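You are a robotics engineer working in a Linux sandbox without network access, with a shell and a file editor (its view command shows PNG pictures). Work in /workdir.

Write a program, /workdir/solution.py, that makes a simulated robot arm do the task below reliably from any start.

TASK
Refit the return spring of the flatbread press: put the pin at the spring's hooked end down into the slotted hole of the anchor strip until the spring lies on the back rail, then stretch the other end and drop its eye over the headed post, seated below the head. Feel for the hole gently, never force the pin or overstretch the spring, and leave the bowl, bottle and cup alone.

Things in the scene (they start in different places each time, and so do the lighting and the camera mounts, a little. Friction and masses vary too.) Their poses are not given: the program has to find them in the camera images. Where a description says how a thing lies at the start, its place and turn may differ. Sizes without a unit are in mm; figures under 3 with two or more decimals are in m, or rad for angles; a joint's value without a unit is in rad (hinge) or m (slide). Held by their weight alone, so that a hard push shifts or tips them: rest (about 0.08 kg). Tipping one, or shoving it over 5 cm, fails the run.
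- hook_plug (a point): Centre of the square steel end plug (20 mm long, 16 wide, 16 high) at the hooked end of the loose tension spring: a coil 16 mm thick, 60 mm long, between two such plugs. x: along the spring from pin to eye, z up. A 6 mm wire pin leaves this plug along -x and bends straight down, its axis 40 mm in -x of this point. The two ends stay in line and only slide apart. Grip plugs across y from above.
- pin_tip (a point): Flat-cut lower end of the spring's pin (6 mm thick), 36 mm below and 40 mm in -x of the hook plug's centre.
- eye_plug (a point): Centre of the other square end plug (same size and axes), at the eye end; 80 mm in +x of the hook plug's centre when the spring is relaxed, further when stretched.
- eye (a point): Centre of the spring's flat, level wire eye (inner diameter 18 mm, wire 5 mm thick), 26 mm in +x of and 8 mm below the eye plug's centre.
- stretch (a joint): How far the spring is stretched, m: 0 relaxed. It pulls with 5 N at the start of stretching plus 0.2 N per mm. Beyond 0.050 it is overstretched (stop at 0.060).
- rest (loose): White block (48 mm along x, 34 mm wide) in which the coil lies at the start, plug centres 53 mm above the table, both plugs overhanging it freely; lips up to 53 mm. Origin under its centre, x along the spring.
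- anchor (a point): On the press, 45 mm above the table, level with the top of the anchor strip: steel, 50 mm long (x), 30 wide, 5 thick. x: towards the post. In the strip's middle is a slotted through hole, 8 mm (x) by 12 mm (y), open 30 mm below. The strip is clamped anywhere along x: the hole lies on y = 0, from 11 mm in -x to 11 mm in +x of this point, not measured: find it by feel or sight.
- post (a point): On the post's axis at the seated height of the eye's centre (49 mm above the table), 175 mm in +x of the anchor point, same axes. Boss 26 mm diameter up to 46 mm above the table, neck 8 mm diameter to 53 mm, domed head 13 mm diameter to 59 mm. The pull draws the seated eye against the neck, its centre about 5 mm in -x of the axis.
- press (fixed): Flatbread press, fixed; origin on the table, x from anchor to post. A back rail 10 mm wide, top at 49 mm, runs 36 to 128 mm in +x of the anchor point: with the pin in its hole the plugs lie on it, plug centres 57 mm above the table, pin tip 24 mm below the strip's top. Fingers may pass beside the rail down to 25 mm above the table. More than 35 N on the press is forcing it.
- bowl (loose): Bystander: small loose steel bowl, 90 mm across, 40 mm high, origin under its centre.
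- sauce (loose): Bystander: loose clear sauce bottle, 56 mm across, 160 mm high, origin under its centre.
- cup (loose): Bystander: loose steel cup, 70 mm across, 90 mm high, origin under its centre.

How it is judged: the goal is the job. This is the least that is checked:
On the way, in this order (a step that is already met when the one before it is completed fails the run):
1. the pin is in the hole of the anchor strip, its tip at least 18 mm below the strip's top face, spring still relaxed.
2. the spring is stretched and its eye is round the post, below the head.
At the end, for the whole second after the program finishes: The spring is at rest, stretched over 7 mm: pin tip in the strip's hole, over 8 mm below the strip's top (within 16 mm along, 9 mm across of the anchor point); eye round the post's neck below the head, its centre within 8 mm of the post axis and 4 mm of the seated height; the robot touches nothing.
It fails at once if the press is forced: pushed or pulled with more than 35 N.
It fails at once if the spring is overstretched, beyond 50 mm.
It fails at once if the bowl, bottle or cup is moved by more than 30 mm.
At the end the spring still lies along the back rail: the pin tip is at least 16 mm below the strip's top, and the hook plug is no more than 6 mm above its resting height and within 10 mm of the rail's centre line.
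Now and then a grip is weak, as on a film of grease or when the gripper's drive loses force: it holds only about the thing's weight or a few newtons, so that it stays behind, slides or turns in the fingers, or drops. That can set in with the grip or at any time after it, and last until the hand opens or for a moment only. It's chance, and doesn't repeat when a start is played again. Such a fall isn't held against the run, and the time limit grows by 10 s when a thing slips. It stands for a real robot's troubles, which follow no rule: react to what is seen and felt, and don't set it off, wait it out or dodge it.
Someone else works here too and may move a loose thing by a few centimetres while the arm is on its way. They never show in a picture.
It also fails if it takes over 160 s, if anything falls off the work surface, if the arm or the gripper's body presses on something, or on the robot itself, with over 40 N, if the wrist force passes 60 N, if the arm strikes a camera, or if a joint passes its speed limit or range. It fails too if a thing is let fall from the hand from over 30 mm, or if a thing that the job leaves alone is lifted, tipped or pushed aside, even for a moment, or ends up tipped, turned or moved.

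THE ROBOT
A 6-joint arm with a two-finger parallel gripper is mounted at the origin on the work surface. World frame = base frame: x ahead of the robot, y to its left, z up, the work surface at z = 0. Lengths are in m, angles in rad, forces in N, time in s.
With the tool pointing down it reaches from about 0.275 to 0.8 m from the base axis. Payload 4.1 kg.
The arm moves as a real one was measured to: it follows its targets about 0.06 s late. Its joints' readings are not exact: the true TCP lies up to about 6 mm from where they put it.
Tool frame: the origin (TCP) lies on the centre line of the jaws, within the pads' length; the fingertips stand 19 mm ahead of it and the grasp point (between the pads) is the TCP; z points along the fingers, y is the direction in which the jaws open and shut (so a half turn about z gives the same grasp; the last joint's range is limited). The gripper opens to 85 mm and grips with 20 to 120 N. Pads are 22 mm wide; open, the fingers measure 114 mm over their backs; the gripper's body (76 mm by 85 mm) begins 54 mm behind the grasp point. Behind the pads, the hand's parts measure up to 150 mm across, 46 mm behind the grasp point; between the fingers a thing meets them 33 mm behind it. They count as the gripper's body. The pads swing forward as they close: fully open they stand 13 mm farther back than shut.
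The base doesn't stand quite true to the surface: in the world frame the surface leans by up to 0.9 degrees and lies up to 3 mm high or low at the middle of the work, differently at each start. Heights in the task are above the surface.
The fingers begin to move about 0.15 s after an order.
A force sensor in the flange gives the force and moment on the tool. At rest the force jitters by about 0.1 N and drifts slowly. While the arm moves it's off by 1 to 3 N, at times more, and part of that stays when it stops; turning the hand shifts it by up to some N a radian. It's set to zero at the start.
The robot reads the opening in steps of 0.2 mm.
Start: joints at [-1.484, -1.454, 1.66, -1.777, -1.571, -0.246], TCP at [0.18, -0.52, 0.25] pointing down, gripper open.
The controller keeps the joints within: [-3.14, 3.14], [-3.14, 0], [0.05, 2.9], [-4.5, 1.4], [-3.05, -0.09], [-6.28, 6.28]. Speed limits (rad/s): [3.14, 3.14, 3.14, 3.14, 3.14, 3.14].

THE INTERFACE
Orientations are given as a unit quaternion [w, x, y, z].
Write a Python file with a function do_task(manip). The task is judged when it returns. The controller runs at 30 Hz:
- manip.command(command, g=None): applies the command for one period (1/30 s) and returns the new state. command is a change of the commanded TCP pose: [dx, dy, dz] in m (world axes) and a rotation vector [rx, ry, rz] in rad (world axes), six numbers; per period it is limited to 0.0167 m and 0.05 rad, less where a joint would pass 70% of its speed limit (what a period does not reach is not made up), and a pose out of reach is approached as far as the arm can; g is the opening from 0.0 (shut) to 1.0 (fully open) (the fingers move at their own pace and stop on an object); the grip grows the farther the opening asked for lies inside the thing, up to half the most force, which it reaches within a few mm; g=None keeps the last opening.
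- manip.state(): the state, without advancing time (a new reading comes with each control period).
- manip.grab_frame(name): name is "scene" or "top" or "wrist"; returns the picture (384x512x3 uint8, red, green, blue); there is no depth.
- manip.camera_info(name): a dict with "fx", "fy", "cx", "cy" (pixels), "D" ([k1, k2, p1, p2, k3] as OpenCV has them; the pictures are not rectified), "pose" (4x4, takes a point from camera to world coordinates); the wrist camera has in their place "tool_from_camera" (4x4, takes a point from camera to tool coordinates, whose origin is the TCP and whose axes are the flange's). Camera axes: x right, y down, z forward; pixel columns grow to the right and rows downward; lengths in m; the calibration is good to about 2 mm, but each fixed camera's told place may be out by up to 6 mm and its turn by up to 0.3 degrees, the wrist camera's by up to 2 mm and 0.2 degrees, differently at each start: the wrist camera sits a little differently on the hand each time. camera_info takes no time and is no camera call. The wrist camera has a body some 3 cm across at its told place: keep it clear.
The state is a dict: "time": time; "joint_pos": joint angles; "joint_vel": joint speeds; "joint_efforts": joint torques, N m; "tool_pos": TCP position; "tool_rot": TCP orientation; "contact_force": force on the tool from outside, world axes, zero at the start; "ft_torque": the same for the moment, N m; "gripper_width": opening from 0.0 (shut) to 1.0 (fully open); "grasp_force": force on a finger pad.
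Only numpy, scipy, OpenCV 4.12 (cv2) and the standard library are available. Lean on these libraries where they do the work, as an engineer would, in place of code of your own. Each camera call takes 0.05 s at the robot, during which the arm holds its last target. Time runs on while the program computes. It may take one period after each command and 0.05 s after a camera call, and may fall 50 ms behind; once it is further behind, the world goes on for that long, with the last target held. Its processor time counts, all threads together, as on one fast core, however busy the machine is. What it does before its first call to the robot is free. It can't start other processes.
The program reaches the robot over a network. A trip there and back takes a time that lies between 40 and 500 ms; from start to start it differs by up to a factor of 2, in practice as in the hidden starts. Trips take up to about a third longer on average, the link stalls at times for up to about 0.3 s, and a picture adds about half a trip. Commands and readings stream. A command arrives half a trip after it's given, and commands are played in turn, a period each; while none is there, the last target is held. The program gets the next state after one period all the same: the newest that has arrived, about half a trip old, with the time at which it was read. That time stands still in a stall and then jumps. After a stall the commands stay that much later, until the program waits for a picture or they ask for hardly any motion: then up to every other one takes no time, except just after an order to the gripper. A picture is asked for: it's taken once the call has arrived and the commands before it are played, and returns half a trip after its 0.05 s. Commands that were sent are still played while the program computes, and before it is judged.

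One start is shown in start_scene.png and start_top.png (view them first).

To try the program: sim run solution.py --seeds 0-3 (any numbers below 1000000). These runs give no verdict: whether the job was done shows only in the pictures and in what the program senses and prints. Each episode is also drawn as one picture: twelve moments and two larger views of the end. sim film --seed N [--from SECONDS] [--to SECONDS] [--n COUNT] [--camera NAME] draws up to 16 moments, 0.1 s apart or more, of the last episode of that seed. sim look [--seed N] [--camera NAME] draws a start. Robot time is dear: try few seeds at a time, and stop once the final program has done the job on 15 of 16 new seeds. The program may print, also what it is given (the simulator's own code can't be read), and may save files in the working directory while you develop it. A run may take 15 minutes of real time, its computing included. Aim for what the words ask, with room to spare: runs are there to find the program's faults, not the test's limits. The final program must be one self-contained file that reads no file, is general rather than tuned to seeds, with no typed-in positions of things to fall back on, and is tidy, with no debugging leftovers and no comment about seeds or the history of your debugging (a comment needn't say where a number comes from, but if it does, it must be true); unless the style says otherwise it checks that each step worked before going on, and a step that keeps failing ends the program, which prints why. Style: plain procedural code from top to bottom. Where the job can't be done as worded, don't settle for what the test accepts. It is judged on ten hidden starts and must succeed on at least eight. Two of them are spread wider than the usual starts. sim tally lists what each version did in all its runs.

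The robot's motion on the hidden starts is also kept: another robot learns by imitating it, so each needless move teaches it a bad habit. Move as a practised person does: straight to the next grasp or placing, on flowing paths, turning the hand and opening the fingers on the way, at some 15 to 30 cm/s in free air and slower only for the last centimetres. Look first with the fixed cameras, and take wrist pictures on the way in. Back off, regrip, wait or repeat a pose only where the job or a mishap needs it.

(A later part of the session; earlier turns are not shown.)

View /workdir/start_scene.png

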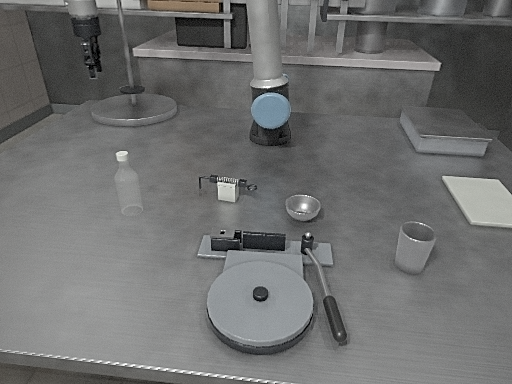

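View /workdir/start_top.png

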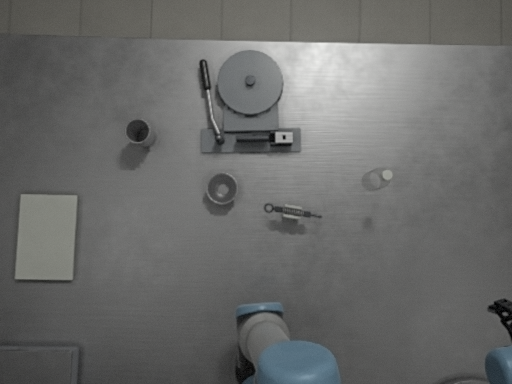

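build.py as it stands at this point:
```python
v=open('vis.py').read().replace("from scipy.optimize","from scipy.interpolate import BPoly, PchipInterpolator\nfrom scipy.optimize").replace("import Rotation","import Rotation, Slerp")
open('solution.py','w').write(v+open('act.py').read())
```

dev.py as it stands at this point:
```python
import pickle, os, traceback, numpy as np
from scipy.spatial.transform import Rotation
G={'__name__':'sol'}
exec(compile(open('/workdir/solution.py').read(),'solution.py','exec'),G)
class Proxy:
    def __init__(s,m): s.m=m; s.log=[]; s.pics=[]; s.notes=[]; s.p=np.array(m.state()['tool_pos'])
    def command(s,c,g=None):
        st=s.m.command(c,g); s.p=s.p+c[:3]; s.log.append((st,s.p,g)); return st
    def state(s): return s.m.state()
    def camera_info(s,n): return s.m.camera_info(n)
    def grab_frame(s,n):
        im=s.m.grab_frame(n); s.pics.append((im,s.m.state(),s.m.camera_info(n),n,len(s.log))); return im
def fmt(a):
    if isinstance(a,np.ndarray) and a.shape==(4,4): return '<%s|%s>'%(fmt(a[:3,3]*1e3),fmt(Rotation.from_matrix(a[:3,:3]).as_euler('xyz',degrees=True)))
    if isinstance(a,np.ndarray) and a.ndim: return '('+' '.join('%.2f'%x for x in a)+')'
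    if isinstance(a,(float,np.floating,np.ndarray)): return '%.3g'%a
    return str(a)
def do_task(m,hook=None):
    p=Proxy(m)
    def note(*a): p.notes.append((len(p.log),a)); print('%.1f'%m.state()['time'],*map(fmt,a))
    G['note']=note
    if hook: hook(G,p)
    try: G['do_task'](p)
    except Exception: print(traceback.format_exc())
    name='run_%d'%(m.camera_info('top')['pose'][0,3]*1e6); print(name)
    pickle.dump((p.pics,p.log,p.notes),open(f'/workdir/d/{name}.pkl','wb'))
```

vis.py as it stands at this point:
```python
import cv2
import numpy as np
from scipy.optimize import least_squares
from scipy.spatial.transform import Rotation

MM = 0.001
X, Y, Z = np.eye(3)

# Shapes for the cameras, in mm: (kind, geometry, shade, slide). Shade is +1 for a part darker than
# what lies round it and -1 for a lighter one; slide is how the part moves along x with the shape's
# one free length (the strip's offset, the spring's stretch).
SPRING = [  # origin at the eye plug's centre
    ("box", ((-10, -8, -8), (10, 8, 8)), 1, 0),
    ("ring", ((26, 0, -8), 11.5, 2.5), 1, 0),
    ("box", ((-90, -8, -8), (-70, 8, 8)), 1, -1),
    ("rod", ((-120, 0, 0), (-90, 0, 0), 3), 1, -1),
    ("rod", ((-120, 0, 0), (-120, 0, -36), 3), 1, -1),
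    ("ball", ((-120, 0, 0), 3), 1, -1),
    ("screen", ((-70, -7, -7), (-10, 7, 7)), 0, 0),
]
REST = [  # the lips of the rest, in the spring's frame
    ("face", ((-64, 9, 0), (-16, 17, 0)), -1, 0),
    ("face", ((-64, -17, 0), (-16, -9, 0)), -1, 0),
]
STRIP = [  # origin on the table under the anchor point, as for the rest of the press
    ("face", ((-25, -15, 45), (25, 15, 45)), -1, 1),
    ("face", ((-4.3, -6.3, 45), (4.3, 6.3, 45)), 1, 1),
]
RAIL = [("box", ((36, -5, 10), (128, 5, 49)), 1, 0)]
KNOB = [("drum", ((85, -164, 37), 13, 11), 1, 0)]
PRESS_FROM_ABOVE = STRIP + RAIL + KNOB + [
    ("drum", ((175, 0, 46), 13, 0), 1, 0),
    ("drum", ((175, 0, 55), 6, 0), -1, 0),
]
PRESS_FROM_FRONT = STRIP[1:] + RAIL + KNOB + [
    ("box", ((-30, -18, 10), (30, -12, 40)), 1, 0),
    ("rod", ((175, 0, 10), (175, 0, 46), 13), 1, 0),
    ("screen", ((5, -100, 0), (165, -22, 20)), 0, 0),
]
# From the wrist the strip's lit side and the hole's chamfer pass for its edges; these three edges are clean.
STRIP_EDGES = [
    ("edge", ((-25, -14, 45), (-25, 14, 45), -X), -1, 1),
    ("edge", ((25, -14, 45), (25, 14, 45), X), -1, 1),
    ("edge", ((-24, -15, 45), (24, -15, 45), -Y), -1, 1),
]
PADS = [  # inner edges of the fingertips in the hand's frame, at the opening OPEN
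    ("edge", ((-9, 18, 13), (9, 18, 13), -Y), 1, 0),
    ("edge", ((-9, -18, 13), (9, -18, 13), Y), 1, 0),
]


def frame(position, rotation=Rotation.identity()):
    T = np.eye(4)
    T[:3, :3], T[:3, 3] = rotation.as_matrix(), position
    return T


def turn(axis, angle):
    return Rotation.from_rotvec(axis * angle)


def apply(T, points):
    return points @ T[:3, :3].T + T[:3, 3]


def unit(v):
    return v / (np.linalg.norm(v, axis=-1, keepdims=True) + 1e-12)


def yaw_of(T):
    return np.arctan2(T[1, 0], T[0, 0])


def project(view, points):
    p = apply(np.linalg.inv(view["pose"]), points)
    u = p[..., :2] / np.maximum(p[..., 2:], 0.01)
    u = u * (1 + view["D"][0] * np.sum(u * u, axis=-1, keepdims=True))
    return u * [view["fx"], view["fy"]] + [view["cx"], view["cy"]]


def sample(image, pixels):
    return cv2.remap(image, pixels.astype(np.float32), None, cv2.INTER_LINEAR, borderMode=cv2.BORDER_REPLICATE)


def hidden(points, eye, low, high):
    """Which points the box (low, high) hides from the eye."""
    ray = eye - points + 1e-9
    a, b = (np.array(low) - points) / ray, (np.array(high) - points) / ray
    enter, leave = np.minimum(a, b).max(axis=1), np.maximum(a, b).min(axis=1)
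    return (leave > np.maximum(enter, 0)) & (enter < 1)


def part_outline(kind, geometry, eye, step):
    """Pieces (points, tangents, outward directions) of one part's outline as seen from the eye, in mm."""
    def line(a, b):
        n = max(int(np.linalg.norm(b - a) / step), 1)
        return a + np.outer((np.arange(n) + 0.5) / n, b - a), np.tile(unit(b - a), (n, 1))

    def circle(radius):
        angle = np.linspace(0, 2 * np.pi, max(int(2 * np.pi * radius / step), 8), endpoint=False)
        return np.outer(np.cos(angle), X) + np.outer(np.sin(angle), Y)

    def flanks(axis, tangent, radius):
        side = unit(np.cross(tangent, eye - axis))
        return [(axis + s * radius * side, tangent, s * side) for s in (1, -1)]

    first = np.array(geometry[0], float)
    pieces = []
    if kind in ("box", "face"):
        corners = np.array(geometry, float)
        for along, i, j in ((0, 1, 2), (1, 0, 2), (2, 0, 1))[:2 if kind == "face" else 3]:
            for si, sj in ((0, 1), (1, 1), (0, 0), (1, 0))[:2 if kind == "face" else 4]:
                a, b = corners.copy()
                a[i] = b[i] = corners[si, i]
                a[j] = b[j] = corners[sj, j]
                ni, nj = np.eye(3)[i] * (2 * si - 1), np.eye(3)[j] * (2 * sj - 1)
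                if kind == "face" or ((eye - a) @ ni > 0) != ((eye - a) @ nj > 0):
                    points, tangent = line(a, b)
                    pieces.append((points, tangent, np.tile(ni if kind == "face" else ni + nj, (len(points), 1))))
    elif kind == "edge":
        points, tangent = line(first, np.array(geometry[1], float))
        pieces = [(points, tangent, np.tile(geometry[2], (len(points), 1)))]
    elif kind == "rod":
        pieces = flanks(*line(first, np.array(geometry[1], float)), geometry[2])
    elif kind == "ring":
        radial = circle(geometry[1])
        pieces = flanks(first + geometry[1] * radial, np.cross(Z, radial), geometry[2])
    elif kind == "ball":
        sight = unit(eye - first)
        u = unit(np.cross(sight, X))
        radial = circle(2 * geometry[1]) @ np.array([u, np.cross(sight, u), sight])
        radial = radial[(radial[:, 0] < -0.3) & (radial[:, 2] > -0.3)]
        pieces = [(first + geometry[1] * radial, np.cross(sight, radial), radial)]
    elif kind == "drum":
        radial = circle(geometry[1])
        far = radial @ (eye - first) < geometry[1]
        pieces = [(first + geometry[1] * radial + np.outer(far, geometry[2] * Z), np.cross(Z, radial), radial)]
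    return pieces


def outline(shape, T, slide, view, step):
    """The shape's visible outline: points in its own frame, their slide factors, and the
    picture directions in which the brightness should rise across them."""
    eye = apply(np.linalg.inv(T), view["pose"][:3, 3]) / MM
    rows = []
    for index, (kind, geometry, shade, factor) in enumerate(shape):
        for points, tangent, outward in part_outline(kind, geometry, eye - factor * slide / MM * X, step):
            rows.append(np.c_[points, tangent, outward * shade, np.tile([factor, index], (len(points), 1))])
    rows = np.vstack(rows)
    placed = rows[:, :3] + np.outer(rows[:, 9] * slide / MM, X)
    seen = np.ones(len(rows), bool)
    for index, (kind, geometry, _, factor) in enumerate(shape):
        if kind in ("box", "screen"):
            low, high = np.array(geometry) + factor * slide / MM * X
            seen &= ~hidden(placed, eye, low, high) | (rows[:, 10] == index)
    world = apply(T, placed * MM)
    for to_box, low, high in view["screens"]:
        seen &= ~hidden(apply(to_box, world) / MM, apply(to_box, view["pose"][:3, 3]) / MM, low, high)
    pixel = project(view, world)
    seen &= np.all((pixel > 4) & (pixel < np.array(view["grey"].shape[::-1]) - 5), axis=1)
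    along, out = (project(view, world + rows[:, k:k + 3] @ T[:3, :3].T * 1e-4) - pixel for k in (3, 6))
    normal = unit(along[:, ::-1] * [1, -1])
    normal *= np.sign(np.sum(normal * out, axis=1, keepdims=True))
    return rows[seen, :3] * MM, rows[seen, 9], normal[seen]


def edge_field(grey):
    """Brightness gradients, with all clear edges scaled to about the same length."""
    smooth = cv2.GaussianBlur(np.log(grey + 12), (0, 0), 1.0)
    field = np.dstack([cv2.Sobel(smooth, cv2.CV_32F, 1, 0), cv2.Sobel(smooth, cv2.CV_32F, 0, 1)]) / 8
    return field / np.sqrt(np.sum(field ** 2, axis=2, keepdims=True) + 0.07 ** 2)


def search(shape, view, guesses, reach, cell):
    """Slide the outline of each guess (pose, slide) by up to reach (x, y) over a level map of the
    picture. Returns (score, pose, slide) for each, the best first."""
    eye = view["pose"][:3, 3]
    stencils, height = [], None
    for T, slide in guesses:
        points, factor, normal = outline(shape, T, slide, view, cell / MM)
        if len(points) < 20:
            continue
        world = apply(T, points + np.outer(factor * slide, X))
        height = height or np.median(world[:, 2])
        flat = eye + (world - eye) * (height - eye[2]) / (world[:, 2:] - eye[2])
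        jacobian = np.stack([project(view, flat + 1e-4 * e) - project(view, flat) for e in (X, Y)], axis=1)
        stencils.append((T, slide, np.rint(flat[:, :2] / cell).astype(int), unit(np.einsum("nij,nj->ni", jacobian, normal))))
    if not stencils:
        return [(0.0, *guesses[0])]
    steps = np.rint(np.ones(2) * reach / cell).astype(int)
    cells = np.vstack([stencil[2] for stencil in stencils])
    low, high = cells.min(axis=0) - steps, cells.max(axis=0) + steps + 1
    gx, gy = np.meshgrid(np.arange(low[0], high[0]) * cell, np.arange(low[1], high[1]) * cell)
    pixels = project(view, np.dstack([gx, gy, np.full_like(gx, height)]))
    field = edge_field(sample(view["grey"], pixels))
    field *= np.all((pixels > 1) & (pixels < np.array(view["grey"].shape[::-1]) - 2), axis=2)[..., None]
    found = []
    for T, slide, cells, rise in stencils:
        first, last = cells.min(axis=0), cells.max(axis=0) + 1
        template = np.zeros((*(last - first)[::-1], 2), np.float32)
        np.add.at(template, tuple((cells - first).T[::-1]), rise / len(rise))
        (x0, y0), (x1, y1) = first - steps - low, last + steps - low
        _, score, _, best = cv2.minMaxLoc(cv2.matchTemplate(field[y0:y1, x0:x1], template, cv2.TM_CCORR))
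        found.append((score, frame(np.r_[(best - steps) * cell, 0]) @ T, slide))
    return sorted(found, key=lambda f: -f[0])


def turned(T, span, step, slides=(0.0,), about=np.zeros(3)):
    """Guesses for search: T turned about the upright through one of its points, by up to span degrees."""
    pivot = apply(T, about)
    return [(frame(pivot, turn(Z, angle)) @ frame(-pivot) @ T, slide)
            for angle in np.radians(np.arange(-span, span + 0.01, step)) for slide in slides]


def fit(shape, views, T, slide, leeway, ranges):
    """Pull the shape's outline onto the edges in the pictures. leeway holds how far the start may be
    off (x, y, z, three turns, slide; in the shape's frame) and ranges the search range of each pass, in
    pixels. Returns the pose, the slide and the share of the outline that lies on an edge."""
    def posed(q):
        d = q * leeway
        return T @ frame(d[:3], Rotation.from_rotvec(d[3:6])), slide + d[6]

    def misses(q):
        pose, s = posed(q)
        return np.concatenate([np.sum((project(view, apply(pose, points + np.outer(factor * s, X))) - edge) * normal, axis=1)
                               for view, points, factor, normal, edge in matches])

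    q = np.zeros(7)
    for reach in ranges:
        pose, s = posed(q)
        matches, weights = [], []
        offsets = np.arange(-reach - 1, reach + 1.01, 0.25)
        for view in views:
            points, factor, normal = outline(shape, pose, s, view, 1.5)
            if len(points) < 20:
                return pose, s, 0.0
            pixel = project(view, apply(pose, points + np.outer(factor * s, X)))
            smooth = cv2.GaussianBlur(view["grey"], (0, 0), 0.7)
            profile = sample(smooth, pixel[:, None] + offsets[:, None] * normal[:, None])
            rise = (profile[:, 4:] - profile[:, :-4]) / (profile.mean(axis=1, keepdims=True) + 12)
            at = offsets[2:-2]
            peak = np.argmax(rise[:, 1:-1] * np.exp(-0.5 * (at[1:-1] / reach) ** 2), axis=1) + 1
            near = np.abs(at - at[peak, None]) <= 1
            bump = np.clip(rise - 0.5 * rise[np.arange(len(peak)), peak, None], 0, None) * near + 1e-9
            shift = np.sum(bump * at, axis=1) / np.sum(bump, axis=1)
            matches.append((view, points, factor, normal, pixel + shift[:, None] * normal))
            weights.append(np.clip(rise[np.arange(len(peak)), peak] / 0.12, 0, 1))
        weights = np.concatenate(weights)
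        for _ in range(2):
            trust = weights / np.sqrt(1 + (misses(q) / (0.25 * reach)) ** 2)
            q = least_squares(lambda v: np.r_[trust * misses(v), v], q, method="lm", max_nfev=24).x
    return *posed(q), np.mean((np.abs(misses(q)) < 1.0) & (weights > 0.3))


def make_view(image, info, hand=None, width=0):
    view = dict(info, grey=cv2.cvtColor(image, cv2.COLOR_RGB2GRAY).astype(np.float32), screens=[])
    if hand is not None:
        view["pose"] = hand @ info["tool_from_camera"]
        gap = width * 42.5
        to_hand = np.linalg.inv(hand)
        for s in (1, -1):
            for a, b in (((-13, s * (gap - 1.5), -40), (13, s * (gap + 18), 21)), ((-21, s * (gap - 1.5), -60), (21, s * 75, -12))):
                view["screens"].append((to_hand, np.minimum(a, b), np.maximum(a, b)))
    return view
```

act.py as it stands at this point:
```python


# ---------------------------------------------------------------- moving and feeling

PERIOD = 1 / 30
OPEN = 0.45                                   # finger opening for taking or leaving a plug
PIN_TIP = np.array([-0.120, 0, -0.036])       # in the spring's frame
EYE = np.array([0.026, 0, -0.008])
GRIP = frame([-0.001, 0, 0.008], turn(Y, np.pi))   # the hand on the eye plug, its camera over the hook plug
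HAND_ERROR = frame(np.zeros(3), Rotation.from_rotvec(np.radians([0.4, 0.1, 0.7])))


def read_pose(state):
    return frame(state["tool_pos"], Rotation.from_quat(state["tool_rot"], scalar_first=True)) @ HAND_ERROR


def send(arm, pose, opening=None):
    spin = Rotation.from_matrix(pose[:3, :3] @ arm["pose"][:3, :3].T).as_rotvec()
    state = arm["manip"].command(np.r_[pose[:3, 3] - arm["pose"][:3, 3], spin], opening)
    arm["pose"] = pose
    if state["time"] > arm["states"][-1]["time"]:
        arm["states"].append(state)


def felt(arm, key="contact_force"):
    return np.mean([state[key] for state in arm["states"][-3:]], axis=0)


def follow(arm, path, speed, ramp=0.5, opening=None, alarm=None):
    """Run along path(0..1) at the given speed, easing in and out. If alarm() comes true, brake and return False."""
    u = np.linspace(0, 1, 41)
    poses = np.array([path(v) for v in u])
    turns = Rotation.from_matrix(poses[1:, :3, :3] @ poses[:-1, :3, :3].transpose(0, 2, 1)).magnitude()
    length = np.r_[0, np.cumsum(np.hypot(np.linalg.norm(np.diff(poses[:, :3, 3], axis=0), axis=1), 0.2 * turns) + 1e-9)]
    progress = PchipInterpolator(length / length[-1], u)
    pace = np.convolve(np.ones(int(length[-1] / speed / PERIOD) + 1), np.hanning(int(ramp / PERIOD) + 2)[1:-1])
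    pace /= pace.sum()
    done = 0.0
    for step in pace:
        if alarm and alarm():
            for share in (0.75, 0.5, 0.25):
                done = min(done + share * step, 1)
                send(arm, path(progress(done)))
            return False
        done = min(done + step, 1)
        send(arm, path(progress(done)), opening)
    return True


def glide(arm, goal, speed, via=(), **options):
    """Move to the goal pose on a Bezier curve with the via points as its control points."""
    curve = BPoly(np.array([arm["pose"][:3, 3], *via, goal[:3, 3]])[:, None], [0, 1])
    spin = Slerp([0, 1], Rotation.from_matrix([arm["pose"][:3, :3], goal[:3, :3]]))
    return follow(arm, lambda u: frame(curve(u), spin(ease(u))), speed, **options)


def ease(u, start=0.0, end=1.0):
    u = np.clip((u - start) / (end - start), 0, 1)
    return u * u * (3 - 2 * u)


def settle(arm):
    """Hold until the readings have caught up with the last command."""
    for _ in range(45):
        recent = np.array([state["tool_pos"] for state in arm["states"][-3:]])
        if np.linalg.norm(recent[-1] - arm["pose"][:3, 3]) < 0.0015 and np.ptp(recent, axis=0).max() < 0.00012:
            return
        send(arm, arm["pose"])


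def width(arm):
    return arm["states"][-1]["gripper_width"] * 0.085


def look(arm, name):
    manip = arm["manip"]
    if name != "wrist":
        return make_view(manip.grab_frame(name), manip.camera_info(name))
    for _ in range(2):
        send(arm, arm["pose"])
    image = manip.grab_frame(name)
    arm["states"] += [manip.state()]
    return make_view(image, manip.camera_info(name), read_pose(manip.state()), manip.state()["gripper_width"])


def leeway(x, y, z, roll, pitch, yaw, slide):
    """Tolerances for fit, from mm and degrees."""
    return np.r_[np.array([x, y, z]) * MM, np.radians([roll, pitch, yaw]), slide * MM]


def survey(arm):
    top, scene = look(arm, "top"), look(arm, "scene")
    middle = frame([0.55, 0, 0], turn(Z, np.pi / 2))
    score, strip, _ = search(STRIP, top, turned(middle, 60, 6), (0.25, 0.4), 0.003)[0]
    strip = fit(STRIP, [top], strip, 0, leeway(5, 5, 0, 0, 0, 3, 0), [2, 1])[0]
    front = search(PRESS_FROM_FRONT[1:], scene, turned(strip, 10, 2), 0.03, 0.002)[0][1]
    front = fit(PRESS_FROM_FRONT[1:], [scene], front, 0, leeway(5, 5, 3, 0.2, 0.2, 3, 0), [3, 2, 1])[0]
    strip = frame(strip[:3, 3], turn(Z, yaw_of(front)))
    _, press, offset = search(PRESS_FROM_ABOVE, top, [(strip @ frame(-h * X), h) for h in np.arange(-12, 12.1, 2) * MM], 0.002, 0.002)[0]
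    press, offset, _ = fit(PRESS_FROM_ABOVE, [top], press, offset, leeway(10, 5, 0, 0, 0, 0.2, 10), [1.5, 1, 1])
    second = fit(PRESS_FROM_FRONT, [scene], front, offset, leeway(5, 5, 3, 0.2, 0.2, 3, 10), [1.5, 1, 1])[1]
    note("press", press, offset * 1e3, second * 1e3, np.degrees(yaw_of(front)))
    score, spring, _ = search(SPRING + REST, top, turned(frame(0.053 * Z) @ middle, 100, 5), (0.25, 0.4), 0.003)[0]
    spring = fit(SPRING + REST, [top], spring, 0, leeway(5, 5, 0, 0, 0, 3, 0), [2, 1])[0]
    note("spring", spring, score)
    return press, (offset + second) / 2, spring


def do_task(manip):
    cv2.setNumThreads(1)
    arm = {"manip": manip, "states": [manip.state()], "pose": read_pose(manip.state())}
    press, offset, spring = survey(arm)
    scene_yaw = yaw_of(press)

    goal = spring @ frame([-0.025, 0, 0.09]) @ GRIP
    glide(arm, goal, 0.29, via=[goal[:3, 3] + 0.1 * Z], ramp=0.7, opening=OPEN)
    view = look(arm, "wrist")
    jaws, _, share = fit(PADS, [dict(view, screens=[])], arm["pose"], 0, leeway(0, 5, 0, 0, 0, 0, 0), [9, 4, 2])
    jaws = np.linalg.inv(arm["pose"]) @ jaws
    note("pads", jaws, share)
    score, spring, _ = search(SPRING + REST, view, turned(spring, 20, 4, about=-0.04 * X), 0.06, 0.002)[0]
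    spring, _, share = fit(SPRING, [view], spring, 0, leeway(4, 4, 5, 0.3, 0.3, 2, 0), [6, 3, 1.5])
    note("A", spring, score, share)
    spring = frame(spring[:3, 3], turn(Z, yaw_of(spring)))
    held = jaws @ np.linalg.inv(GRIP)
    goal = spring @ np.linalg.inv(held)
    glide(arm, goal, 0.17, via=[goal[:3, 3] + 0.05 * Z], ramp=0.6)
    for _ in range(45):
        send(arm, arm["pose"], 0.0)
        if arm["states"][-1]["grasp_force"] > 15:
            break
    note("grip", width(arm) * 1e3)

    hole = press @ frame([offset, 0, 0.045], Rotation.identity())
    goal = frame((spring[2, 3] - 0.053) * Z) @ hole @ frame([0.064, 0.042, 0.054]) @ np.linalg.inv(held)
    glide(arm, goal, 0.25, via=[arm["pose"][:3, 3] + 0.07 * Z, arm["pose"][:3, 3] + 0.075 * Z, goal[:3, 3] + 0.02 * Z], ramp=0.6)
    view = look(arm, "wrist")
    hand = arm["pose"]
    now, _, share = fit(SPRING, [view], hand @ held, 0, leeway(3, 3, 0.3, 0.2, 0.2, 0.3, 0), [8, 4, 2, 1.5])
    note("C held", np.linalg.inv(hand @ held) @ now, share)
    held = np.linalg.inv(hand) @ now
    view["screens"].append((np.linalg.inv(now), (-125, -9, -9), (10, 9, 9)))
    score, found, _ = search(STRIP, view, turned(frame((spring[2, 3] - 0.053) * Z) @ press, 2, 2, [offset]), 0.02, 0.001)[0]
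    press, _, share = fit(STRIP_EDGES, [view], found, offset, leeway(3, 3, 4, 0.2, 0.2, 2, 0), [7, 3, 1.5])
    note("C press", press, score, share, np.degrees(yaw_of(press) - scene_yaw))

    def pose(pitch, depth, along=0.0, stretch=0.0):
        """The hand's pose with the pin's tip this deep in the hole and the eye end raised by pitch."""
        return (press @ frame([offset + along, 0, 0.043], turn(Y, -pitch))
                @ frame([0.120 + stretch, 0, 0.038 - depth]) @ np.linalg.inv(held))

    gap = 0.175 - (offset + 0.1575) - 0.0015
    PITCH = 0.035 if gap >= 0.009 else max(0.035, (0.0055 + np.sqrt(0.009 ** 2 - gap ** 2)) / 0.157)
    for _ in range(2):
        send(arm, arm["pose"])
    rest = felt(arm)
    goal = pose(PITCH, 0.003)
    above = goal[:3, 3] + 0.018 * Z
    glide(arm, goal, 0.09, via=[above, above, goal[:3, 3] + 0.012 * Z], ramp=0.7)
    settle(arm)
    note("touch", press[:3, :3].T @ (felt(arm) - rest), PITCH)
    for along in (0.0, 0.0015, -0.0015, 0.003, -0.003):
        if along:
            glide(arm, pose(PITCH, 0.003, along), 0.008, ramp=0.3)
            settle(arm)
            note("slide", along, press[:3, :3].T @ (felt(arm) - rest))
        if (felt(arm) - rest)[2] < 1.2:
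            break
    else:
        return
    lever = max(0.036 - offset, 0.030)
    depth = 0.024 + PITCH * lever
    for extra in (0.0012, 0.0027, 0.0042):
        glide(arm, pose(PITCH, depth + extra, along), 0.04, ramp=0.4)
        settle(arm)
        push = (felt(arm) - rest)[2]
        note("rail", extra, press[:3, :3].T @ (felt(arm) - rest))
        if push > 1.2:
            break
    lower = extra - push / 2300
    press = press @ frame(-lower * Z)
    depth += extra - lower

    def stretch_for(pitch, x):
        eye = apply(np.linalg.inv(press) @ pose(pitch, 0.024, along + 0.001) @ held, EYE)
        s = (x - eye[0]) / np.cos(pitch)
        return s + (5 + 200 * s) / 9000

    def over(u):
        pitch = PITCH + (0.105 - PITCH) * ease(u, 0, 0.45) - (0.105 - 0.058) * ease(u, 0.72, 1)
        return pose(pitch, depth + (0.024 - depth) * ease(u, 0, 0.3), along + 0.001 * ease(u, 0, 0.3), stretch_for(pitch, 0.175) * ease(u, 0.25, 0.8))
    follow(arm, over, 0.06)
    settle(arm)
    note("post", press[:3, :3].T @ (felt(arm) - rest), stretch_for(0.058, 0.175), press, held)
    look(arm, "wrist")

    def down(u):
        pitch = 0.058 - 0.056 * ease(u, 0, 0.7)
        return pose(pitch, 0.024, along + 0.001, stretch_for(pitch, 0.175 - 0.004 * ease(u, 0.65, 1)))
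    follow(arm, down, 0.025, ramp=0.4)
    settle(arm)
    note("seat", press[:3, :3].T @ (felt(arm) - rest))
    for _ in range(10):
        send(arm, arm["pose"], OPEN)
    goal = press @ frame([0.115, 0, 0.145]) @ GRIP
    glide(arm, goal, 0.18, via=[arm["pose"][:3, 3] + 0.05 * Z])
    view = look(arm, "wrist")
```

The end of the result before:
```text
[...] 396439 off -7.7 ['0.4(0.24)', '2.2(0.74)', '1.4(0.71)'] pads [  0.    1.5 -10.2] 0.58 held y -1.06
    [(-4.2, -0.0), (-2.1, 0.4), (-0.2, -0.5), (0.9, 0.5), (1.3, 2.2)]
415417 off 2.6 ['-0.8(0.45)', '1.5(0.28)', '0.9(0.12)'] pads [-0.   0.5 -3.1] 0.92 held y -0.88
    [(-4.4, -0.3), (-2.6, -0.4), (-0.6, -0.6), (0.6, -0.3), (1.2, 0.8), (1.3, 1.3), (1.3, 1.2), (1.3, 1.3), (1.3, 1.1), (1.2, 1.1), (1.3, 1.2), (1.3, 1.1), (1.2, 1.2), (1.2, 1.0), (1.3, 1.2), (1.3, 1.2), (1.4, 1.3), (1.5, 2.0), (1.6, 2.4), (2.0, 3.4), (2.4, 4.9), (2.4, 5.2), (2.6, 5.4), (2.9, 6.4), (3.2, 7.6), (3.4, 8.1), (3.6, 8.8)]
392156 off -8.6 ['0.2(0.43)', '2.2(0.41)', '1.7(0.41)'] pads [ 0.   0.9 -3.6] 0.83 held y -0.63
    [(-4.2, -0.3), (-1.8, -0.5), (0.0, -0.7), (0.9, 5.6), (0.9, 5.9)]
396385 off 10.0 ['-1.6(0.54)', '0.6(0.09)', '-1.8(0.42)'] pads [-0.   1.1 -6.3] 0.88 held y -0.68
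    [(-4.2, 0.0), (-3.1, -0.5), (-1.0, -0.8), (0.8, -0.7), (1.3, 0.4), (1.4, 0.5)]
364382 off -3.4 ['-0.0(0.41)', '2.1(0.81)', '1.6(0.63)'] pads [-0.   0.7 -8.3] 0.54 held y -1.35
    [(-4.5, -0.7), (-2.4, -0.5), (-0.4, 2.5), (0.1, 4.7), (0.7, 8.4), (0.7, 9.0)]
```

```bash
cd /workdir; python - <<'E'
s=open('vis.py').read()
a=s.index('PADS =');b=s.index('def frame')
s=s[:a]+"\n"+s[b:]
s=s.replace("((-30, -18, 10), (30, -12, 40))","((-31, -18, 10), (31, -12, 40))")
open('vis.py','w').write(s)
E
cat > act.py <<'E'


def leeway(x, y, z, roll, pitch, yaw, slide):
    """Tolerances for fit, from mm and degrees."""
    return np.r_[np.array([x, y, z]) * MM, np.radians([roll, pitch, yaw]), slide * MM]


def anchor_shift(view, press):
    """How far along x the ends of the strip's support and of the rail lie from where press puts them."""
    grey = cv2.GaussianBlur(np.log(view["grey"] + 12), (0, 0), 0.7)
    shifts = np.arange(-5, 5.01, 0.1)
    found = []
    for x, y0, y1, z in ((-31, 14, 17.5, 40), (31, 14.5, 17.5, 40), (36, -4, 4, 49)):
        points = np.array([[(x + shift, y, z) for y in np.linspace(y0, y1, 8)] for shift in shifts]) * MM
        profile = sample(grey, project(view, apply(press, points))).mean(axis=1)
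        found.append(shifts[4 + np.argmax(np.abs(profile[8:] - profile[:-8]) * np.exp(-0.5 * (shifts[4:-4] / 4) ** 2))])
    note("ends", np.array(found))
    return np.median(found) * MM


def coil_stretch(view, press, offset):
    """The stretch of a spring that lies on the rail, from the spacing of its coil's turns."""
    x, y = np.meshgrid(offset + np.arange(0.054, 0.108, 0.00025), np.arange(-0.005, 0.0051, 0.001))
    rows = np.log(sample(view["grey"], project(view, apply(press, np.dstack([x, y, np.full_like(x, 0.063)])))) + 12)
    rows = (rows - rows.mean(axis=1, keepdims=True)) * np.hanning(rows.shape[1])
    stretches = np.arange(-0.004, 0.045, 0.001)
    waves = np.exp(2j * np.pi * np.outer(x[0], COIL_TURNS / (0.060 + stretches)))
    return stretches[np.argmax(np.sum(np.abs(rows @ waves) ** 2, axis=0))]


# ---------------------------------------------------------------- moving and feeling

COIL_TURNS = 12
PERIOD = 1 / 30
OPEN = 0.45                                   # finger opening for taking or leaving a plug
PIN_TIP = np.array([-0.120, 0, -0.036])       # in the spring's frame
EYE = np.array([0.026, 0, -0.008])
HELD = frame([-0.0005, -0.0009, 0.008], turn(Y, np.pi))   # the spring in the hand, its hook plug under the camera
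HAND_ERROR = frame(np.zeros(3), Rotation.from_rotvec(np.radians([0.4, 0.1, 0.7])))


def read_pose(state):
    return frame(state["tool_pos"], Rotation.from_quat(state["tool_rot"], scalar_first=True)) @ HAND_ERROR


def send(arm, pose, opening=None):
    spin = Rotation.from_matrix(pose[:3, :3] @ arm["pose"][:3, :3].T).as_rotvec()
    state = arm["manip"].command(np.r_[pose[:3, 3] - arm["pose"][:3, 3], spin], opening)
    arm["pose"] = pose
    if state["time"] > arm["states"][-1]["time"]:
        arm["states"].append(state)


def hold(arm, periods, opening=None):
    for _ in range(periods):
        send(arm, arm["pose"], opening)


def felt(arm):
    return np.mean([state["contact_force"] for state in arm["states"][-3:]], axis=0)


def ease(u, start=0.0, end=1.0):
    u = np.clip((u - start) / (end - start), 0, 1)
    return u * u * (3 - 2 * u)


def follow(arm, path, speed, ramp=0.5, opening=None, alarm=None):
    """Run along path(0..1) at the given speed, easing in and out. If alarm() comes true, brake and return False."""
    u = np.linspace(0, 1, 41)
    poses = np.array([path(v) for v in u])
    turns = Rotation.from_matrix(poses[1:, :3, :3] @ poses[:-1, :3, :3].transpose(0, 2, 1)).magnitude()
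    length = np.r_[0, np.cumsum(np.hypot(np.linalg.norm(np.diff(poses[:, :3, 3], axis=0), axis=1), 0.25 * turns) + 1e-9)]
    progress = PchipInterpolator(length / length[-1], u)
    pace = np.convolve(np.ones(int(length[-1] / speed / PERIOD) + 1), np.hanning(int(ramp / PERIOD) + 2)[1:-1])
    pace /= pace.sum()
    done = 0.0
    for step in pace:
        if alarm and alarm():
            for share in (0.75, 0.5, 0.25):
                done = min(done + share * step, 1)
                send(arm, path(progress(done)))
            return False
        done = min(done + step, 1)
        send(arm, path(progress(done)), opening)
    return True


def glide(arm, goal, speed, via=(), turning=(0, 1), **options):
    """Move to the goal pose on a Bezier curve with the via points as its control points."""
    curve = BPoly(np.array([arm["pose"][:3, 3], *via, goal[:3, 3]])[:, None], [0, 1])
    spin = Slerp([0, 1], Rotation.from_matrix([arm["pose"][:3, :3], goal[:3, :3]]))
    return follow(arm, lambda u: frame(curve(u), spin(ease(u, *turning))), speed, **options)


def settle(arm):
    """Hold until the readings have caught up with the last command."""
    due = arm["states"][-1]["time"] + arm["trip"]
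    for _ in range(45):
        recent = np.array([state["tool_pos"] for state in arm["states"][-3:]])
        near = np.linalg.norm(recent[-1] - arm["pose"][:3, 3]) < 0.0005 + np.linalg.norm(felt(arm)) / 7000
        if arm["states"][-1]["time"] >= due and near and np.ptp(recent, axis=0).max() < 0.00015:
            return
        hold(arm, 1)


def gripping(arm):
    return 0.011 < arm["states"][-1]["gripper_width"] * 0.085 < 0.018


def look(arm, name):
    manip = arm["manip"]
    hold(arm, 2 if name == "wrist" else 0)
    asked = manip.state()["time"]
    image = manip.grab_frame(name)
    state = manip.state()
    arm["states"].append(state)
    arm["trip"] = min(arm["trip"], (state["time"] - asked - 0.05) / 1.5) if asked else arm["trip"]
    if name == "wrist":
        return make_view(image, manip.camera_info(name), read_pose(state), state["gripper_width"])
    return make_view(image, manip.camera_info(name))


# ---------------------------------------------------------------- the steps of the job

def survey(arm):
    top, scene = look(arm, "top"), look(arm, "scene")
    middle = frame([0.55, 0, 0], turn(Z, np.pi / 2))
    score, strip, _ = search(STRIP, top, turned(middle, 60, 6), (0.25, 0.4), 0.003)[0]
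    strip = fit(STRIP, [top], strip, 0, leeway(5, 5, 0, 0, 0, 3, 0), [2, 1])[0]
    front = search(PRESS_FROM_FRONT[1:], scene, turned(strip, 10, 2), 0.03, 0.002)[0][1]
    front = fit(PRESS_FROM_FRONT[1:], [scene], front, 0, leeway(5, 5, 3, 0.2, 0.2, 3, 0), [3, 2, 1])[0]
    strip = frame(strip[:3, 3], turn(Z, yaw_of(front)))
    _, press, offset = search(PRESS_FROM_ABOVE, top, [(strip @ frame(-h * X), h) for h in np.arange(-12, 12.1, 2) * MM], 0.002, 0.002)[0]
    press, offset, _ = fit(PRESS_FROM_ABOVE, [top], press, offset, leeway(10, 5, 0, 0, 0, 0.2, 10), [1.5, 1, 1])
    second = fit(PRESS_FROM_FRONT, [scene], front, offset, leeway(5, 5, 3, 0.2, 0.2, 3, 10), [1.5, 1, 1])[1]
    note("press", press, offset * 1e3, second * 1e3, score, arm["trip"])
    score, spring, _ = search(SPRING + REST, top, turned(frame(0.053 * Z) @ middle, 100, 5), (0.25, 0.4), 0.003)[0]
    spring = fit(SPRING + REST, [top], spring, 0, leeway(5, 5, 0, 0, 0, 3, 0), [2, 1])[0]
    note("spring", spring, score)
    return {"press": press, "offset": (offset + second) / 2, "spring": spring}


def pick(arm, job):
    goal = job["spring"] @ frame([-0.025, 0, 0.09]) @ np.linalg.inv(HELD)
    glide(arm, goal, 0.29, via=[goal[:3, 3] + 0.1 * Z], ramp=0.7, opening=OPEN)
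    view = look(arm, "wrist")
    score, spring, _ = search(SPRING + REST, view, turned(job["spring"], 20, 4, about=-0.04 * X), 0.06, 0.002)[0]
    spring, _, share = fit(SPRING, [view], spring, 0, leeway(4, 4, 5, 0.3, 0.3, 2, 0), [6, 3, 1.5])
    note("A", spring, score, share)
    job["spring"] = frame(spring[:3, 3], turn(Z, yaw_of(spring)))
    job["press"][2, 3] = spring[2, 3] - 0.053
    job["held"] = HELD
    goal = job["spring"] @ np.linalg.inv(HELD)
    glide(arm, goal, 0.17, via=[goal[:3, 3] + 0.05 * Z], turning=(0, 0.7), ramp=0.6)
    for _ in range(45):
        hold(arm, 1, 0.0)
        if arm["states"][-1]["grasp_force"] > 15:
            break
    note("grip", arm["states"][-1]["gripper_width"] * 85, arm["states"][-1]["grasp_force"])
    return True


def carry(arm, job):
    press, offset = job["press"], job["offset"]
    goal = press @ frame([offset + 0.064, 0.042, 0.099]) @ np.linalg.inv(job["held"])
    start = arm["pose"][:3, 3]
    glide(arm, goal, 0.25, via=[start + 0.07 * Z, start + 0.075 * Z, goal[:3, 3] + 0.02 * Z], turning=(0.25, 1), ramp=0.6)
    view = look(arm, "wrist")
    spring, _, share = fit(SPRING, [view], arm["pose"] @ job["held"], 0, leeway(3, 3, 0.3, 0.2, 0.2, 0.2, 0), [10, 4, 2, 1.5])
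    note("C held", np.linalg.inv(arm["pose"] @ job["held"]) @ spring, share)
    if share < 0.5:
        return False
    job["held"] = np.linalg.inv(arm["pose"]) @ spring
    view["screens"].append((np.linalg.inv(spring), (-125, -9, -9), (10, 9, 9)))
    score, found, _ = search(STRIP, view, turned(press, 2, 2, [offset]), 0.02, 0.001)[0]
    press, _, share = fit(STRIP_EDGES, [view], found, offset, leeway(3, 3, 4, 0.2, 0.2, 2, 0), [7, 3, 1.5])
    shift = anchor_shift(view, press)
    job["press"], job["offset"] = press @ frame(shift * X), offset - shift
    note("C press", job["press"], job["offset"] * 1e3, score, share)
    return True


def hooked(job, pitch, depth, reach=0.0):
    """The hand's pose with the pin this deep in the hole, the eye end raised by pitch and drawn out by reach."""
    return (job["press"] @ frame([job["offset"], 0, 0.043], turn(Y, -pitch))
            @ frame([0.120 + reach, 0, 0.038 - depth]) @ np.linalg.inv(job["held"]))


def load(arm, job):
    return job["press"][:3, :3].T @ (felt(arm) - job["tare"])


def insert(arm, job):
    gap = 0.175 - (job["offset"] + 0.1575) - 0.0015
    pitch = max(0.035, (0.0055 + np.sqrt(max(0.009 ** 2 - gap ** 2, 0))) / 0.157)
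    hold(arm, 2)
    job["tare"] = felt(arm)
    goal = hooked(job, pitch, 0.003)
    above = goal[:3, 3] + 0.018 * Z
    glide(arm, goal, 0.10, via=[above, above, goal[:3, 3] + 0.012 * Z], turning=(0, 0.7), ramp=0.7)
    settle(arm)
    note("touch", load(arm, job), pitch)
    for along in (0.0, 0.0015, -0.0015, 0.003, -0.003):
        if along:
            glide(arm, hooked(job, pitch, 0.003, along), 0.008, ramp=0.3)
            settle(arm)
            note("slide", along, load(arm, job))
        if load(arm, job)[2] < 1.2:
            break
    else:
        return False
    job["offset"] += along
    depth = 0.024 + pitch * max(0.036 - job["offset"], 0.030)
    for extra in (0.0017, 0.0034, 0.005):
        glide(arm, hooked(job, pitch, depth + extra), 0.04, ramp=0.4)
        settle(arm)
        push = load(arm, job)[2]
        note("rail", extra, load(arm, job))
        if push > 1.8:
            job["press"] = job["press"] @ frame(-(extra - push / 2900) * Z)
            job["pitch"], job["depth"] = pitch, depth + push / 2900
            return True
    return False


def stretch(arm, job):
    def reach(pitch, x):
        eye = apply(np.linalg.inv(job["press"]) @ hooked(job, pitch, 0.024) @ job["held"], EYE)
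        s = (x - eye[0]) / np.cos(pitch)
        return s + (5 + 200 * s) / 9000

    def over(u):
        pitch = job["pitch"] + (0.105 - job["pitch"]) * ease(u, 0, 0.45) - (0.105 - 0.058) * ease(u, 0.72, 1)
        return hooked(job, pitch, job["depth"] + (0.024 - job["depth"]) * ease(u, 0, 0.3), reach(pitch, 0.175) * ease(u, 0.25, 0.8))

    def down(u):
        pitch = 0.058 - 0.056 * ease(u, 0, 0.7)
        return hooked(job, pitch, 0.024, reach(pitch, 0.175 - 0.0035 * ease(u, 0.65, 1)))

    follow(arm, over, 0.07)
    settle(arm)
    note("post", load(arm, job), 5 + 200 * (reach(0.058, 0.175) - 0.002), job["press"], job["held"])
    if load(arm, job)[0] > -5:
        return False
    follow(arm, down, 0.03, ramp=0.4)
    settle(arm)
    note("seat", load(arm, job))
    hold(arm, 9, OPEN)
    goal = job["press"] @ frame([0.115, 0, 0.135]) @ np.linalg.inv(HELD)
    glide(arm, goal, 0.18, via=[arm["pose"][:3, 3] + 0.05 * Z])
    s = coil_stretch(look(arm, "wrist"), job["press"], job["offset"])
    note("D", s * 1e3, 23 - job["offset"] * 1e3)
    return True


def do_task(manip):
    cv2.setNumThreads(1)
    arm = {"manip": manip, "states": [manip.state()], "pose": read_pose(manip.state()), "trip": 0.6}
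    job = survey(arm)
    for step in (pick, carry, insert, stretch):
        if not step(arm, job):
            note("MISHAP", step.__name__, arm["states"][-1]["gripper_width"] * 85, arm["states"][-1]["grasp_force"])
            for name in ("wrist", "scene", "top"):
                look(arm, name)
            return
E
python build.py; sim run dev.py --seeds 8-19 | grep -v "drawn" | cut -c1-150
```

```text
seed 8: ran (23.97 s, 0.78 s of it while the program computed)
  peaks (forces smoothed over 0.04 s; joint_speed as a share of its limit): {'wrist_N': 9.5, 'joint_speed': 0.33}
  printed:
    1.8 press <(650.46 7.93 0.00)|(0.00 0.00 100.13)> 9.13 8.21 0.898 0.5
    2.1 spring <(527.37 243.04 53.00)|(0.00 0.00 63.27)> 0.585
    6.8 A <(528.49 250.87 50.68)|(-0.11 -0.12 63.73)> 0.756 0.828
    8.9 grip 15.3 25.4
    11.5 C held <(-0.42 -0.73 0.35)|(-0.06 -0.09 -0.12)> 0.744
    11.6 ends (0.40 0.60 -3.20)
    11.6 C press <(653.22 18.46 0.09)|(-0.00 0.00 100.32)> 8.27 0.953 1
    13.9 touch (-0.16 -0.20 -0.05) 0.0644
    15.5 rail 0.0017 (-0.52 -0.16 0.01)
    16.6 rail 0.0034 (0.10 0.34 2.96)
    18.4 post (-9.24 -0.62 -1.13) 9.08 <(653.22 18.46 -2.29)|(-0.00 0.00 100.32)> <(-0.08 -1.63 7.65)|(179.94 0.09 -179.88)>
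    20.1 seat (-8.10 0.11 0.43)
    22.4 D 15 14.7
    run_394362
seed 9: ran (20.74 s, 0.65 s of it while the program computed)
  peaks (forces smoothed over 0.04 s; joint_speed as a share of its limit): {'wrist_N': 10.03, 'joint_speed': 0.35}
  printed:
    1.2 press <(578.17 7.76 0.00)|(0.00 0.00 99.57)> 6.53 5.51 0.882 0.344
    1.5 spring <(442.68 -62.29 53.00)|(0.00 0.00 74.83)> 0.633
    4.9 A <(438.87 -62.07 51.08)|(-0.06 -0.10 75.31)> 0.737 0.836
    6.7 grip 14.6 61.5
    9.0 C held <(-0.58 0.05 0.15)|(-0.05 0.03 0.03)> 0.667
    9.1 ends (1.30 0.90 1.70)
    9.1 C press <(573.41 9.43 -0.00)|(-0.00 0.01 99.88)> 4.72 0.928 1
    11.1 touch (-0.04 -0.02 -0.16) 0.035
    12.4 rail 0.0017 (-0.13 0.06 -0.03)
    13.3 rail 0.0034 (-0.67 0.18 -0.10)
    14.2 rail 0.005 (0.10 0.63 3.73)
    15.9 post (-9.46 -0.32 -1.47) 9.81 <(573.41 9.43 -3.72)|(-0.00 0.01 99.88)> <(0.08 -0.85 7.85)|(179.95 -0.03 179.97)>
    17.4 seat (-9.08 0.08 -1.20)
    19.3 D 19 18.3
    run_414923
seed 10: ran (23.35 s, 0.48 s of it while the program computed)
  peaks (forces smoothed over 0.04 s; joint_speed as a share of its limit): {'wrist_N': 10.88, 'joint_speed': 0.36}
  printed:
    1.6 press <(543.68 -171.36 0.00)|(0.00 0.00 77.93)> 0.793 -1.7 0.891 0.528
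    1.9 spring <(488.68 114.72 53.00)|(0.00 0.00 64.19)> 0.563
    6.2 A <(494.17 117.22 52.55)|(0.02 0.01 64.42)> 0.748 0.771
    8.2 grip 15.3 26.7
    10.8 C held <(-0.42 -1.04 0.12)|(-0.06 -0.08 -0.16)> 0.674
    10.9 ends (-1.10 -1.00 -0.30)
    10.9 C press <(551.64 -169.13 0.04)|(0.00 0.01 78.28)> 0.549 0.945 1
    13.2 touch (-0.05 0.04 0.20) 0.035
    14.8 rail 0.0017 (0.05 0.15 0.17)
    15.8 rail 0.0034 (0.38 0.40 4.02)
    17.8 post (-10.68 -0.50 -1.55) 10.7 <(551.64 -169.13 -1.98)|(0.00 0.01 78.28)> <(-0.08 -1.94 7.88)|(179.94 0.08 -179.84)>
    19.5 seat (-9.68 -0.02 0.86)
    21.8 D 22 22.5
    run_396723
seed 11: ran (22.84 s, 0.73 s of it while the program computed)
  peaks (forces smoothed over 0.04 s; joint_speed as a share of its limit): {'wrist_N': 12.5, 'joint_speed': 0.33}
  printed:
    1.8 press <(620.71 -152.97 0.00)|(0.00 0.00 74.14)> -6.63 -7.96 0.865 0.506
    2.1 spring <(465.10 88.41 53.00)|(0.00 0.00 80.20)> 0.552
    6.2 A <(471.80 93.59 47.83)|(-0.16 -0.11 80.43)> 0.727 0.751
    8.4 grip 14.6 61.8
    11.1 C held <(-0.21 0.15 -0.22)|(-0.03 0.03 0.14)> 0.756
    11.1 ends (-0.00 0.40 0.90)
    11.1 C press <(631.27 -147.61 -2.13)|(-0.00 -0.00 74.30)> -7.69 0.932 1
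    13.4 touch (-0.10 0.33 -0.17) 0.035
    15.0 rail 0.0017 (0.40 1.37 5.57)
    17.2 post (-12.37 0.15 -1.89) 12.3 <(631.27 -147.61 -1.92)|(-0.00 -0.00 74.30)> <(-0.29 -0.75 8.22)|(179.97 -0.03 179.86)>
    18.9 seat (-10.76 0.19 -0.99)
    21.2 D 30 30.7
    run_392176
seed 12: ran (23.79 s, 0.61 s of it while the program computed)
  peaks (forces smoothed over 0.04 s; joint_speed as a share of its limit): {'wrist_N': 11.44, 'joint_speed': 0.28}
  printed:
    1.8 press <(623.95 16.30 0.00)|(0.00 0.00 79.39)> -3.71 -3.19 0.856 0.583
    2.1 spring <(502.45 -38.25 53.00)|(0.00 0.00 98.58)> 0.541
    5.8 A <(504.90 -38.81 53.58)|(-0.23 -0.17 98.80)> 0.749 0.818
    7.9 grip 14.6 61.3
    10.4 C held <(-0.84 -0.21 0.32)|(-0.06 -0.09 -0.11)> 0.744
    10.4 ends (0.60 -0.60 -0.40)
    10.4 C press <(625.33 14.71 5.70)|(-0.01 -0.01 79.42)> -3.05 0.926 1
    12.6 touch (-0.10 0.16 0.09) 0.035
    14.2 rail 0.0017 (-0.20 -0.05 0.31)
    15.2 rail 0.0034 (-0.28 -0.03 0.13)
    16.2 rail 0.005 (0.00 0.80 3.15)
    18.3 post (-11.05 -0.05 -1.33) 11.4 <(625.33 14.71 1.79)|(-0.01 -0.01 79.42)> <(0.34 -1.11 7.68)|(179.94 0.09 -179.89)>
    20.0 seat (-10.25 -0.12 -0.51)
    22.2 D 26 26
    run_384453
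seed 13: ran (24.29 s, 0.6 s of it while the program computed)
  peaks (forces smoothed over 0.04 s; joint_speed as a share of its limit): {'wrist_N': 12.7, 'joint_speed': 0.26}
  printed:
    1.7 press <(652.95 -153.24 0.00)|(0.00 0.00 82.49)> -8.47 -6.99 0.871 0.578
    2.0 spring <(476.28 226.56 53.00)|(0.00 0.00 111.54)> 0.451
    6.4 A <(468.49 225.97 52.75)|(-0.30 -0.19 112.33)> 0.597 0.901
    8.5 grip 15.3 25.6
    11.6 C held <(-0.87 0.07 0.19)|(-0.02 -0.01 0.02)> 0.667
    11.6 ends (1.60 1.30 1.70)
    11.6 C press <(648.51 -152.38 0.26)|(0.00 0.00 82.25)> -9.33 0.903 1
    13.8 touch (-0.39 -0.24 0.77) 0.035
    15.4 rail 0.0017 (-0.23 -0.34 0.55)
    16.4 rail 0.0034 (0.09 0.51 5.44)
    18.7 post (-12.80 -0.26 -1.04) 12.7 <(648.51 -152.38 -1.26)|(0.00 0.00 82.25)> <(0.37 -0.83 7.81)|(179.98 0.01 179.98)>
    20.4 seat (-11.68 -0.31 -0.44)
    22.7 D 31 32.3
    run_422721
seed 14: ran (20.51 s, 0.83 s of it while the program computed)
  peaks (forces smoothed over 0.04 s; joint_speed as a share of its limit): {'wrist_N': 10.35, 'joint_speed': 0.27}
  printed:
    1.5 press <(655.90 -73.37 0.00)|(0.00 0.00 102.91)> 3.35 3.05 0.889 0.372
    1.7 spring <(543.79 -19.26 53.00)|(0.00 0.00 119.96)> 0.617
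    5.4 A <(543.59 -18.56 52.02)|(-0.12 -0.05 119.68)> 0.778 0.864
    7.2 grip 14.6 61.7
    9.2 C held <(-0.53 0.35 0.16)|(-0.02 0.03 0.02)> 0.767
    9.3 ends (-0.00 -0.40 0.30)
    9.3 C press <(657.29 -72.50 2.82)|(-0.00 0.01 102.85)> 3.2 0.925 1
    11.3 touch (-0.26 -0.09 -0.14) 0.035
    12.8 rail 0.0017 (-0.23 -0.14 0.19)
    13.6 rail 0.0034 (0.05 0.36 2.14)
    15.4 post (-10.00 -0.39 -1.65) 10.1 <(657.29 -72.50 0.15)|(-0.00 0.01 102.85)> <(0.03 -0.55 7.84)|(179.98 -0.03 179.98)>
    17.0 seat (-9.64 -0.58 -0.79)
    19.0 D 20 19.8
    run_408861
seed 15: ran (20.62 s, 0.49 s of it while the program computed)
  peaks (forces smoothed over 0.04 s; joint_speed as a share of its limit): {'wrist_N': 10.62, 'joint_speed': 0.29}
  printed:
    1.3 press <(579.34 -165.04 0.00)|(0.00 0.00 75.60)> 2.06 6.05 0.891 0.417
    1.6 spring <(551.35 76.96 53.00)|(0.00 0.00 81.10)> 0.532
    5.5 A <(553.92 80.45 51.54)|(-0.29 -0.34 81.63)> 0.719 0.891
    7.7 grip 14.4 61.2
    10.0 C held <(-0.72 -1.11 0.16)|(-0.01 -0.09 -0.11)> 0.647
    10.0 ends (2.30 2.30 2.80)
    10.0 C press <(583.84 -162.20 -2.54)|(0.00 -0.01 74.49)> 1.75 0.937 1
    12.2 touch (-0.38 -0.29 0.18) 0.035
    13.7 rail 0.0017 (0.34 0.94 5.59)
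    15.6 post (-10.15 -0.82 -1.17) 10.4 <(583.84 -162.20 -2.31)|(0.00 -0.01 74.49)> <(0.22 -2.01 7.84)|(179.99 0.09 -179.89)>
    17.1 seat (-9.08 -0.54 1.68)
    19.1 D 21 21.2
    run_414385
seed 16: ran (20.72 s, 0.71 s of it while the program computed)
  peaks (forces smoothed over 0.04 s; joint_speed as a share of its limit): {'wrist_N': 10.48, 'joint_speed': 0.26}
  printed:
    1.4 press <(649.85 -127.43 0.00)|(0.00 0.00 85.21)> 2.18 2.68 0.86 0.406
    1.8 spring <(536.52 -192.24 53.00)|(0.00 0.00 90.33)> 0.553
    5.0 A <(543.82 -181.27 55.97)|(-0.09 -0.24 90.73)> 0.795 0.714
    7.0 grip 14.6 61.2
    9.2 C held <(-0.88 -0.48 0.29)|(-0.07 -0.07 -0.08)> 0.753
    9.3 ends (-0.10 -0.40 -0.10)
    9.3 C press <(656.93 -117.27 4.79)|(-0.00 0.01 85.32)> 2.53 0.944 1
    11.5 touch (0.29 -0.08 -0.28) 0.035
    12.9 rail 0.0017 (-0.02 -0.08 -0.03)
    13.8 rail 0.0034 (0.21 0.31 3.03)
    15.6 post (-9.92 -0.03 -1.75) 10.3 <(656.93 -117.27 2.44)|(-0.00 0.01 85.32)> <(0.38 -1.38 7.71)|(179.93 0.07 -179.92)>
    17.2 seat (-9.02 0.00 -0.73)
    19.2 D 20 20.5
    run_377597
seed 17: ran (21.2 s, 0.68 s of it while the program computed)
  peaks (forces smoothed over 0.04 s; joint_speed as a share of its limit): {'wrist_N': 17.7, 'joint_speed': 0.25}
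  printed:
    1.6 press <(628.42 -80.52 0.00)|(0.00 0.00 86.02)> -4.71 -4.43 0.811 0.45
    1.9 spring <(435.81 -149.35 53.00)|(0.00 0.00 98.86)> 0.572
    5.2 A <(445.29 -150.66 52.16)|(-0.14 -0.09 98.55)> 0.737 0.765
    7.3 grip 14.4 61.2
    9.9 C held <(-0.69 -0.49 -0.02)|(-0.01 -0.05 -0.05)> 0.663
    9.9 ends (1.30 1.60 2.00)
    9.9 C press <(637.27 -79.78 1.25)|(-0.00 -0.01 85.67)> -6.17 0.889 1
    12.1 touch (0.21 -0.23 0.59) 0.035
    13.8 rail 0.0017 (2.82 2.62 18.76)
    15.9 post (-11.25 -0.26 -0.91) 12 <(637.27 -79.78 6.02)|(-0.00 -0.01 85.67)> <(0.19 -1.39 8.02)|(179.99 0.05 -179.95)>
    17.5 seat (-8.05 -0.40 -2.15)
    19.6 D 27 29.2
    run_388172
seed 18: ran (22.27 s, 0.67 s of it while the program computed)
  peaks (forces smoothed over 0.04 s; joint_speed as a share of its limit): {'wrist_N': 9.04, 'joint_speed': 0.25}
  printed:
    1.6 press <(622.43 -20.15 0.00)|(0.00 0.00 75.92)> 11 10.3 0.886 0.567
    1.9 spring <(535.97 -135.56 53.00)|(0.00 0.00 93.79)> 0.602
    5.7 A <(536.49 -132.19 54.37)|(-0.21 -0.29 93.93)> 0.756 0.847
    7.7 grip 14.6 61.2
    10.3 C held <(-0.91 -0.01 0.30)|(-0.04 -0.10 -0.11)> 0.756
    10.4 ends (3.30 0.30 -1.40)
    10.4 C press <(622.59 -15.94 5.70)|(-0.01 -0.00 75.92)> 10.3 0.947 1
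    12.6 touch (0.48 0.19 -0.14) 0.0795
    14.3 rail 0.0017 (-0.09 -0.18 1.01)
    15.2 rail 0.0034 (0.46 0.62 4.19)
    16.9 post (-8.23 -0.34 -1.10) 8.66 <(622.59 -15.94 3.75)|(-0.01 -0.00 75.92)> <(0.41 -0.91 7.70)|(179.96 0.10 -179.89)>
    18.6 seat (-6.69 0.18 4.03)
    20.7 D 13 12.7
    run_403699
seed 19: ran (19.3 s, 0.8 s of it while the program computed)
  peaks (forces smoothed over 0.04 s; joint_speed as a share of its limit): {'wrist_N': 11.66, 'joint_speed': 0.29}
  printed:
    1.2 press <(620.67 -32.16 0.00)|(0.00 0.00 75.52)> -4.87 -2.68 0.846 0.328
    1.6 spring <(484.84 -24.05 53.00)|(0.00 0.00 86.63)> 0.515
    5.2 A <(482.24 -25.69 50.58)|(-0.35 -0.28 86.82)> 0.763 0.872
    7.1 grip 14.6 61.3
    9.1 C held <(-0.63 -0.82 0.24)|(-0.03 -0.07 -0.15)> 0.598
    9.1 ends (1.10 -0.00 0.40)
    9.1 C press <(618.97 -34.39 1.75)|(-0.01 -0.01 75.01)> -4.17 0.93 1
    11.1 touch (-0.38 -0.58 0.33) 0.035
    12.6 rail 0.0017 (-0.22 0.08 2.48)
    14.4 post (-11.30 -0.62 -0.62) 11.6 <(618.97 -34.39 0.90)|(-0.01 -0.01 75.01)> <(0.13 -1.72 7.76)|(179.97 0.07 -179.85)>
    15.9 seat (-10.34 -0.34 0.48)
    17.8 D 27 27.2
    run_399249
12 run
```

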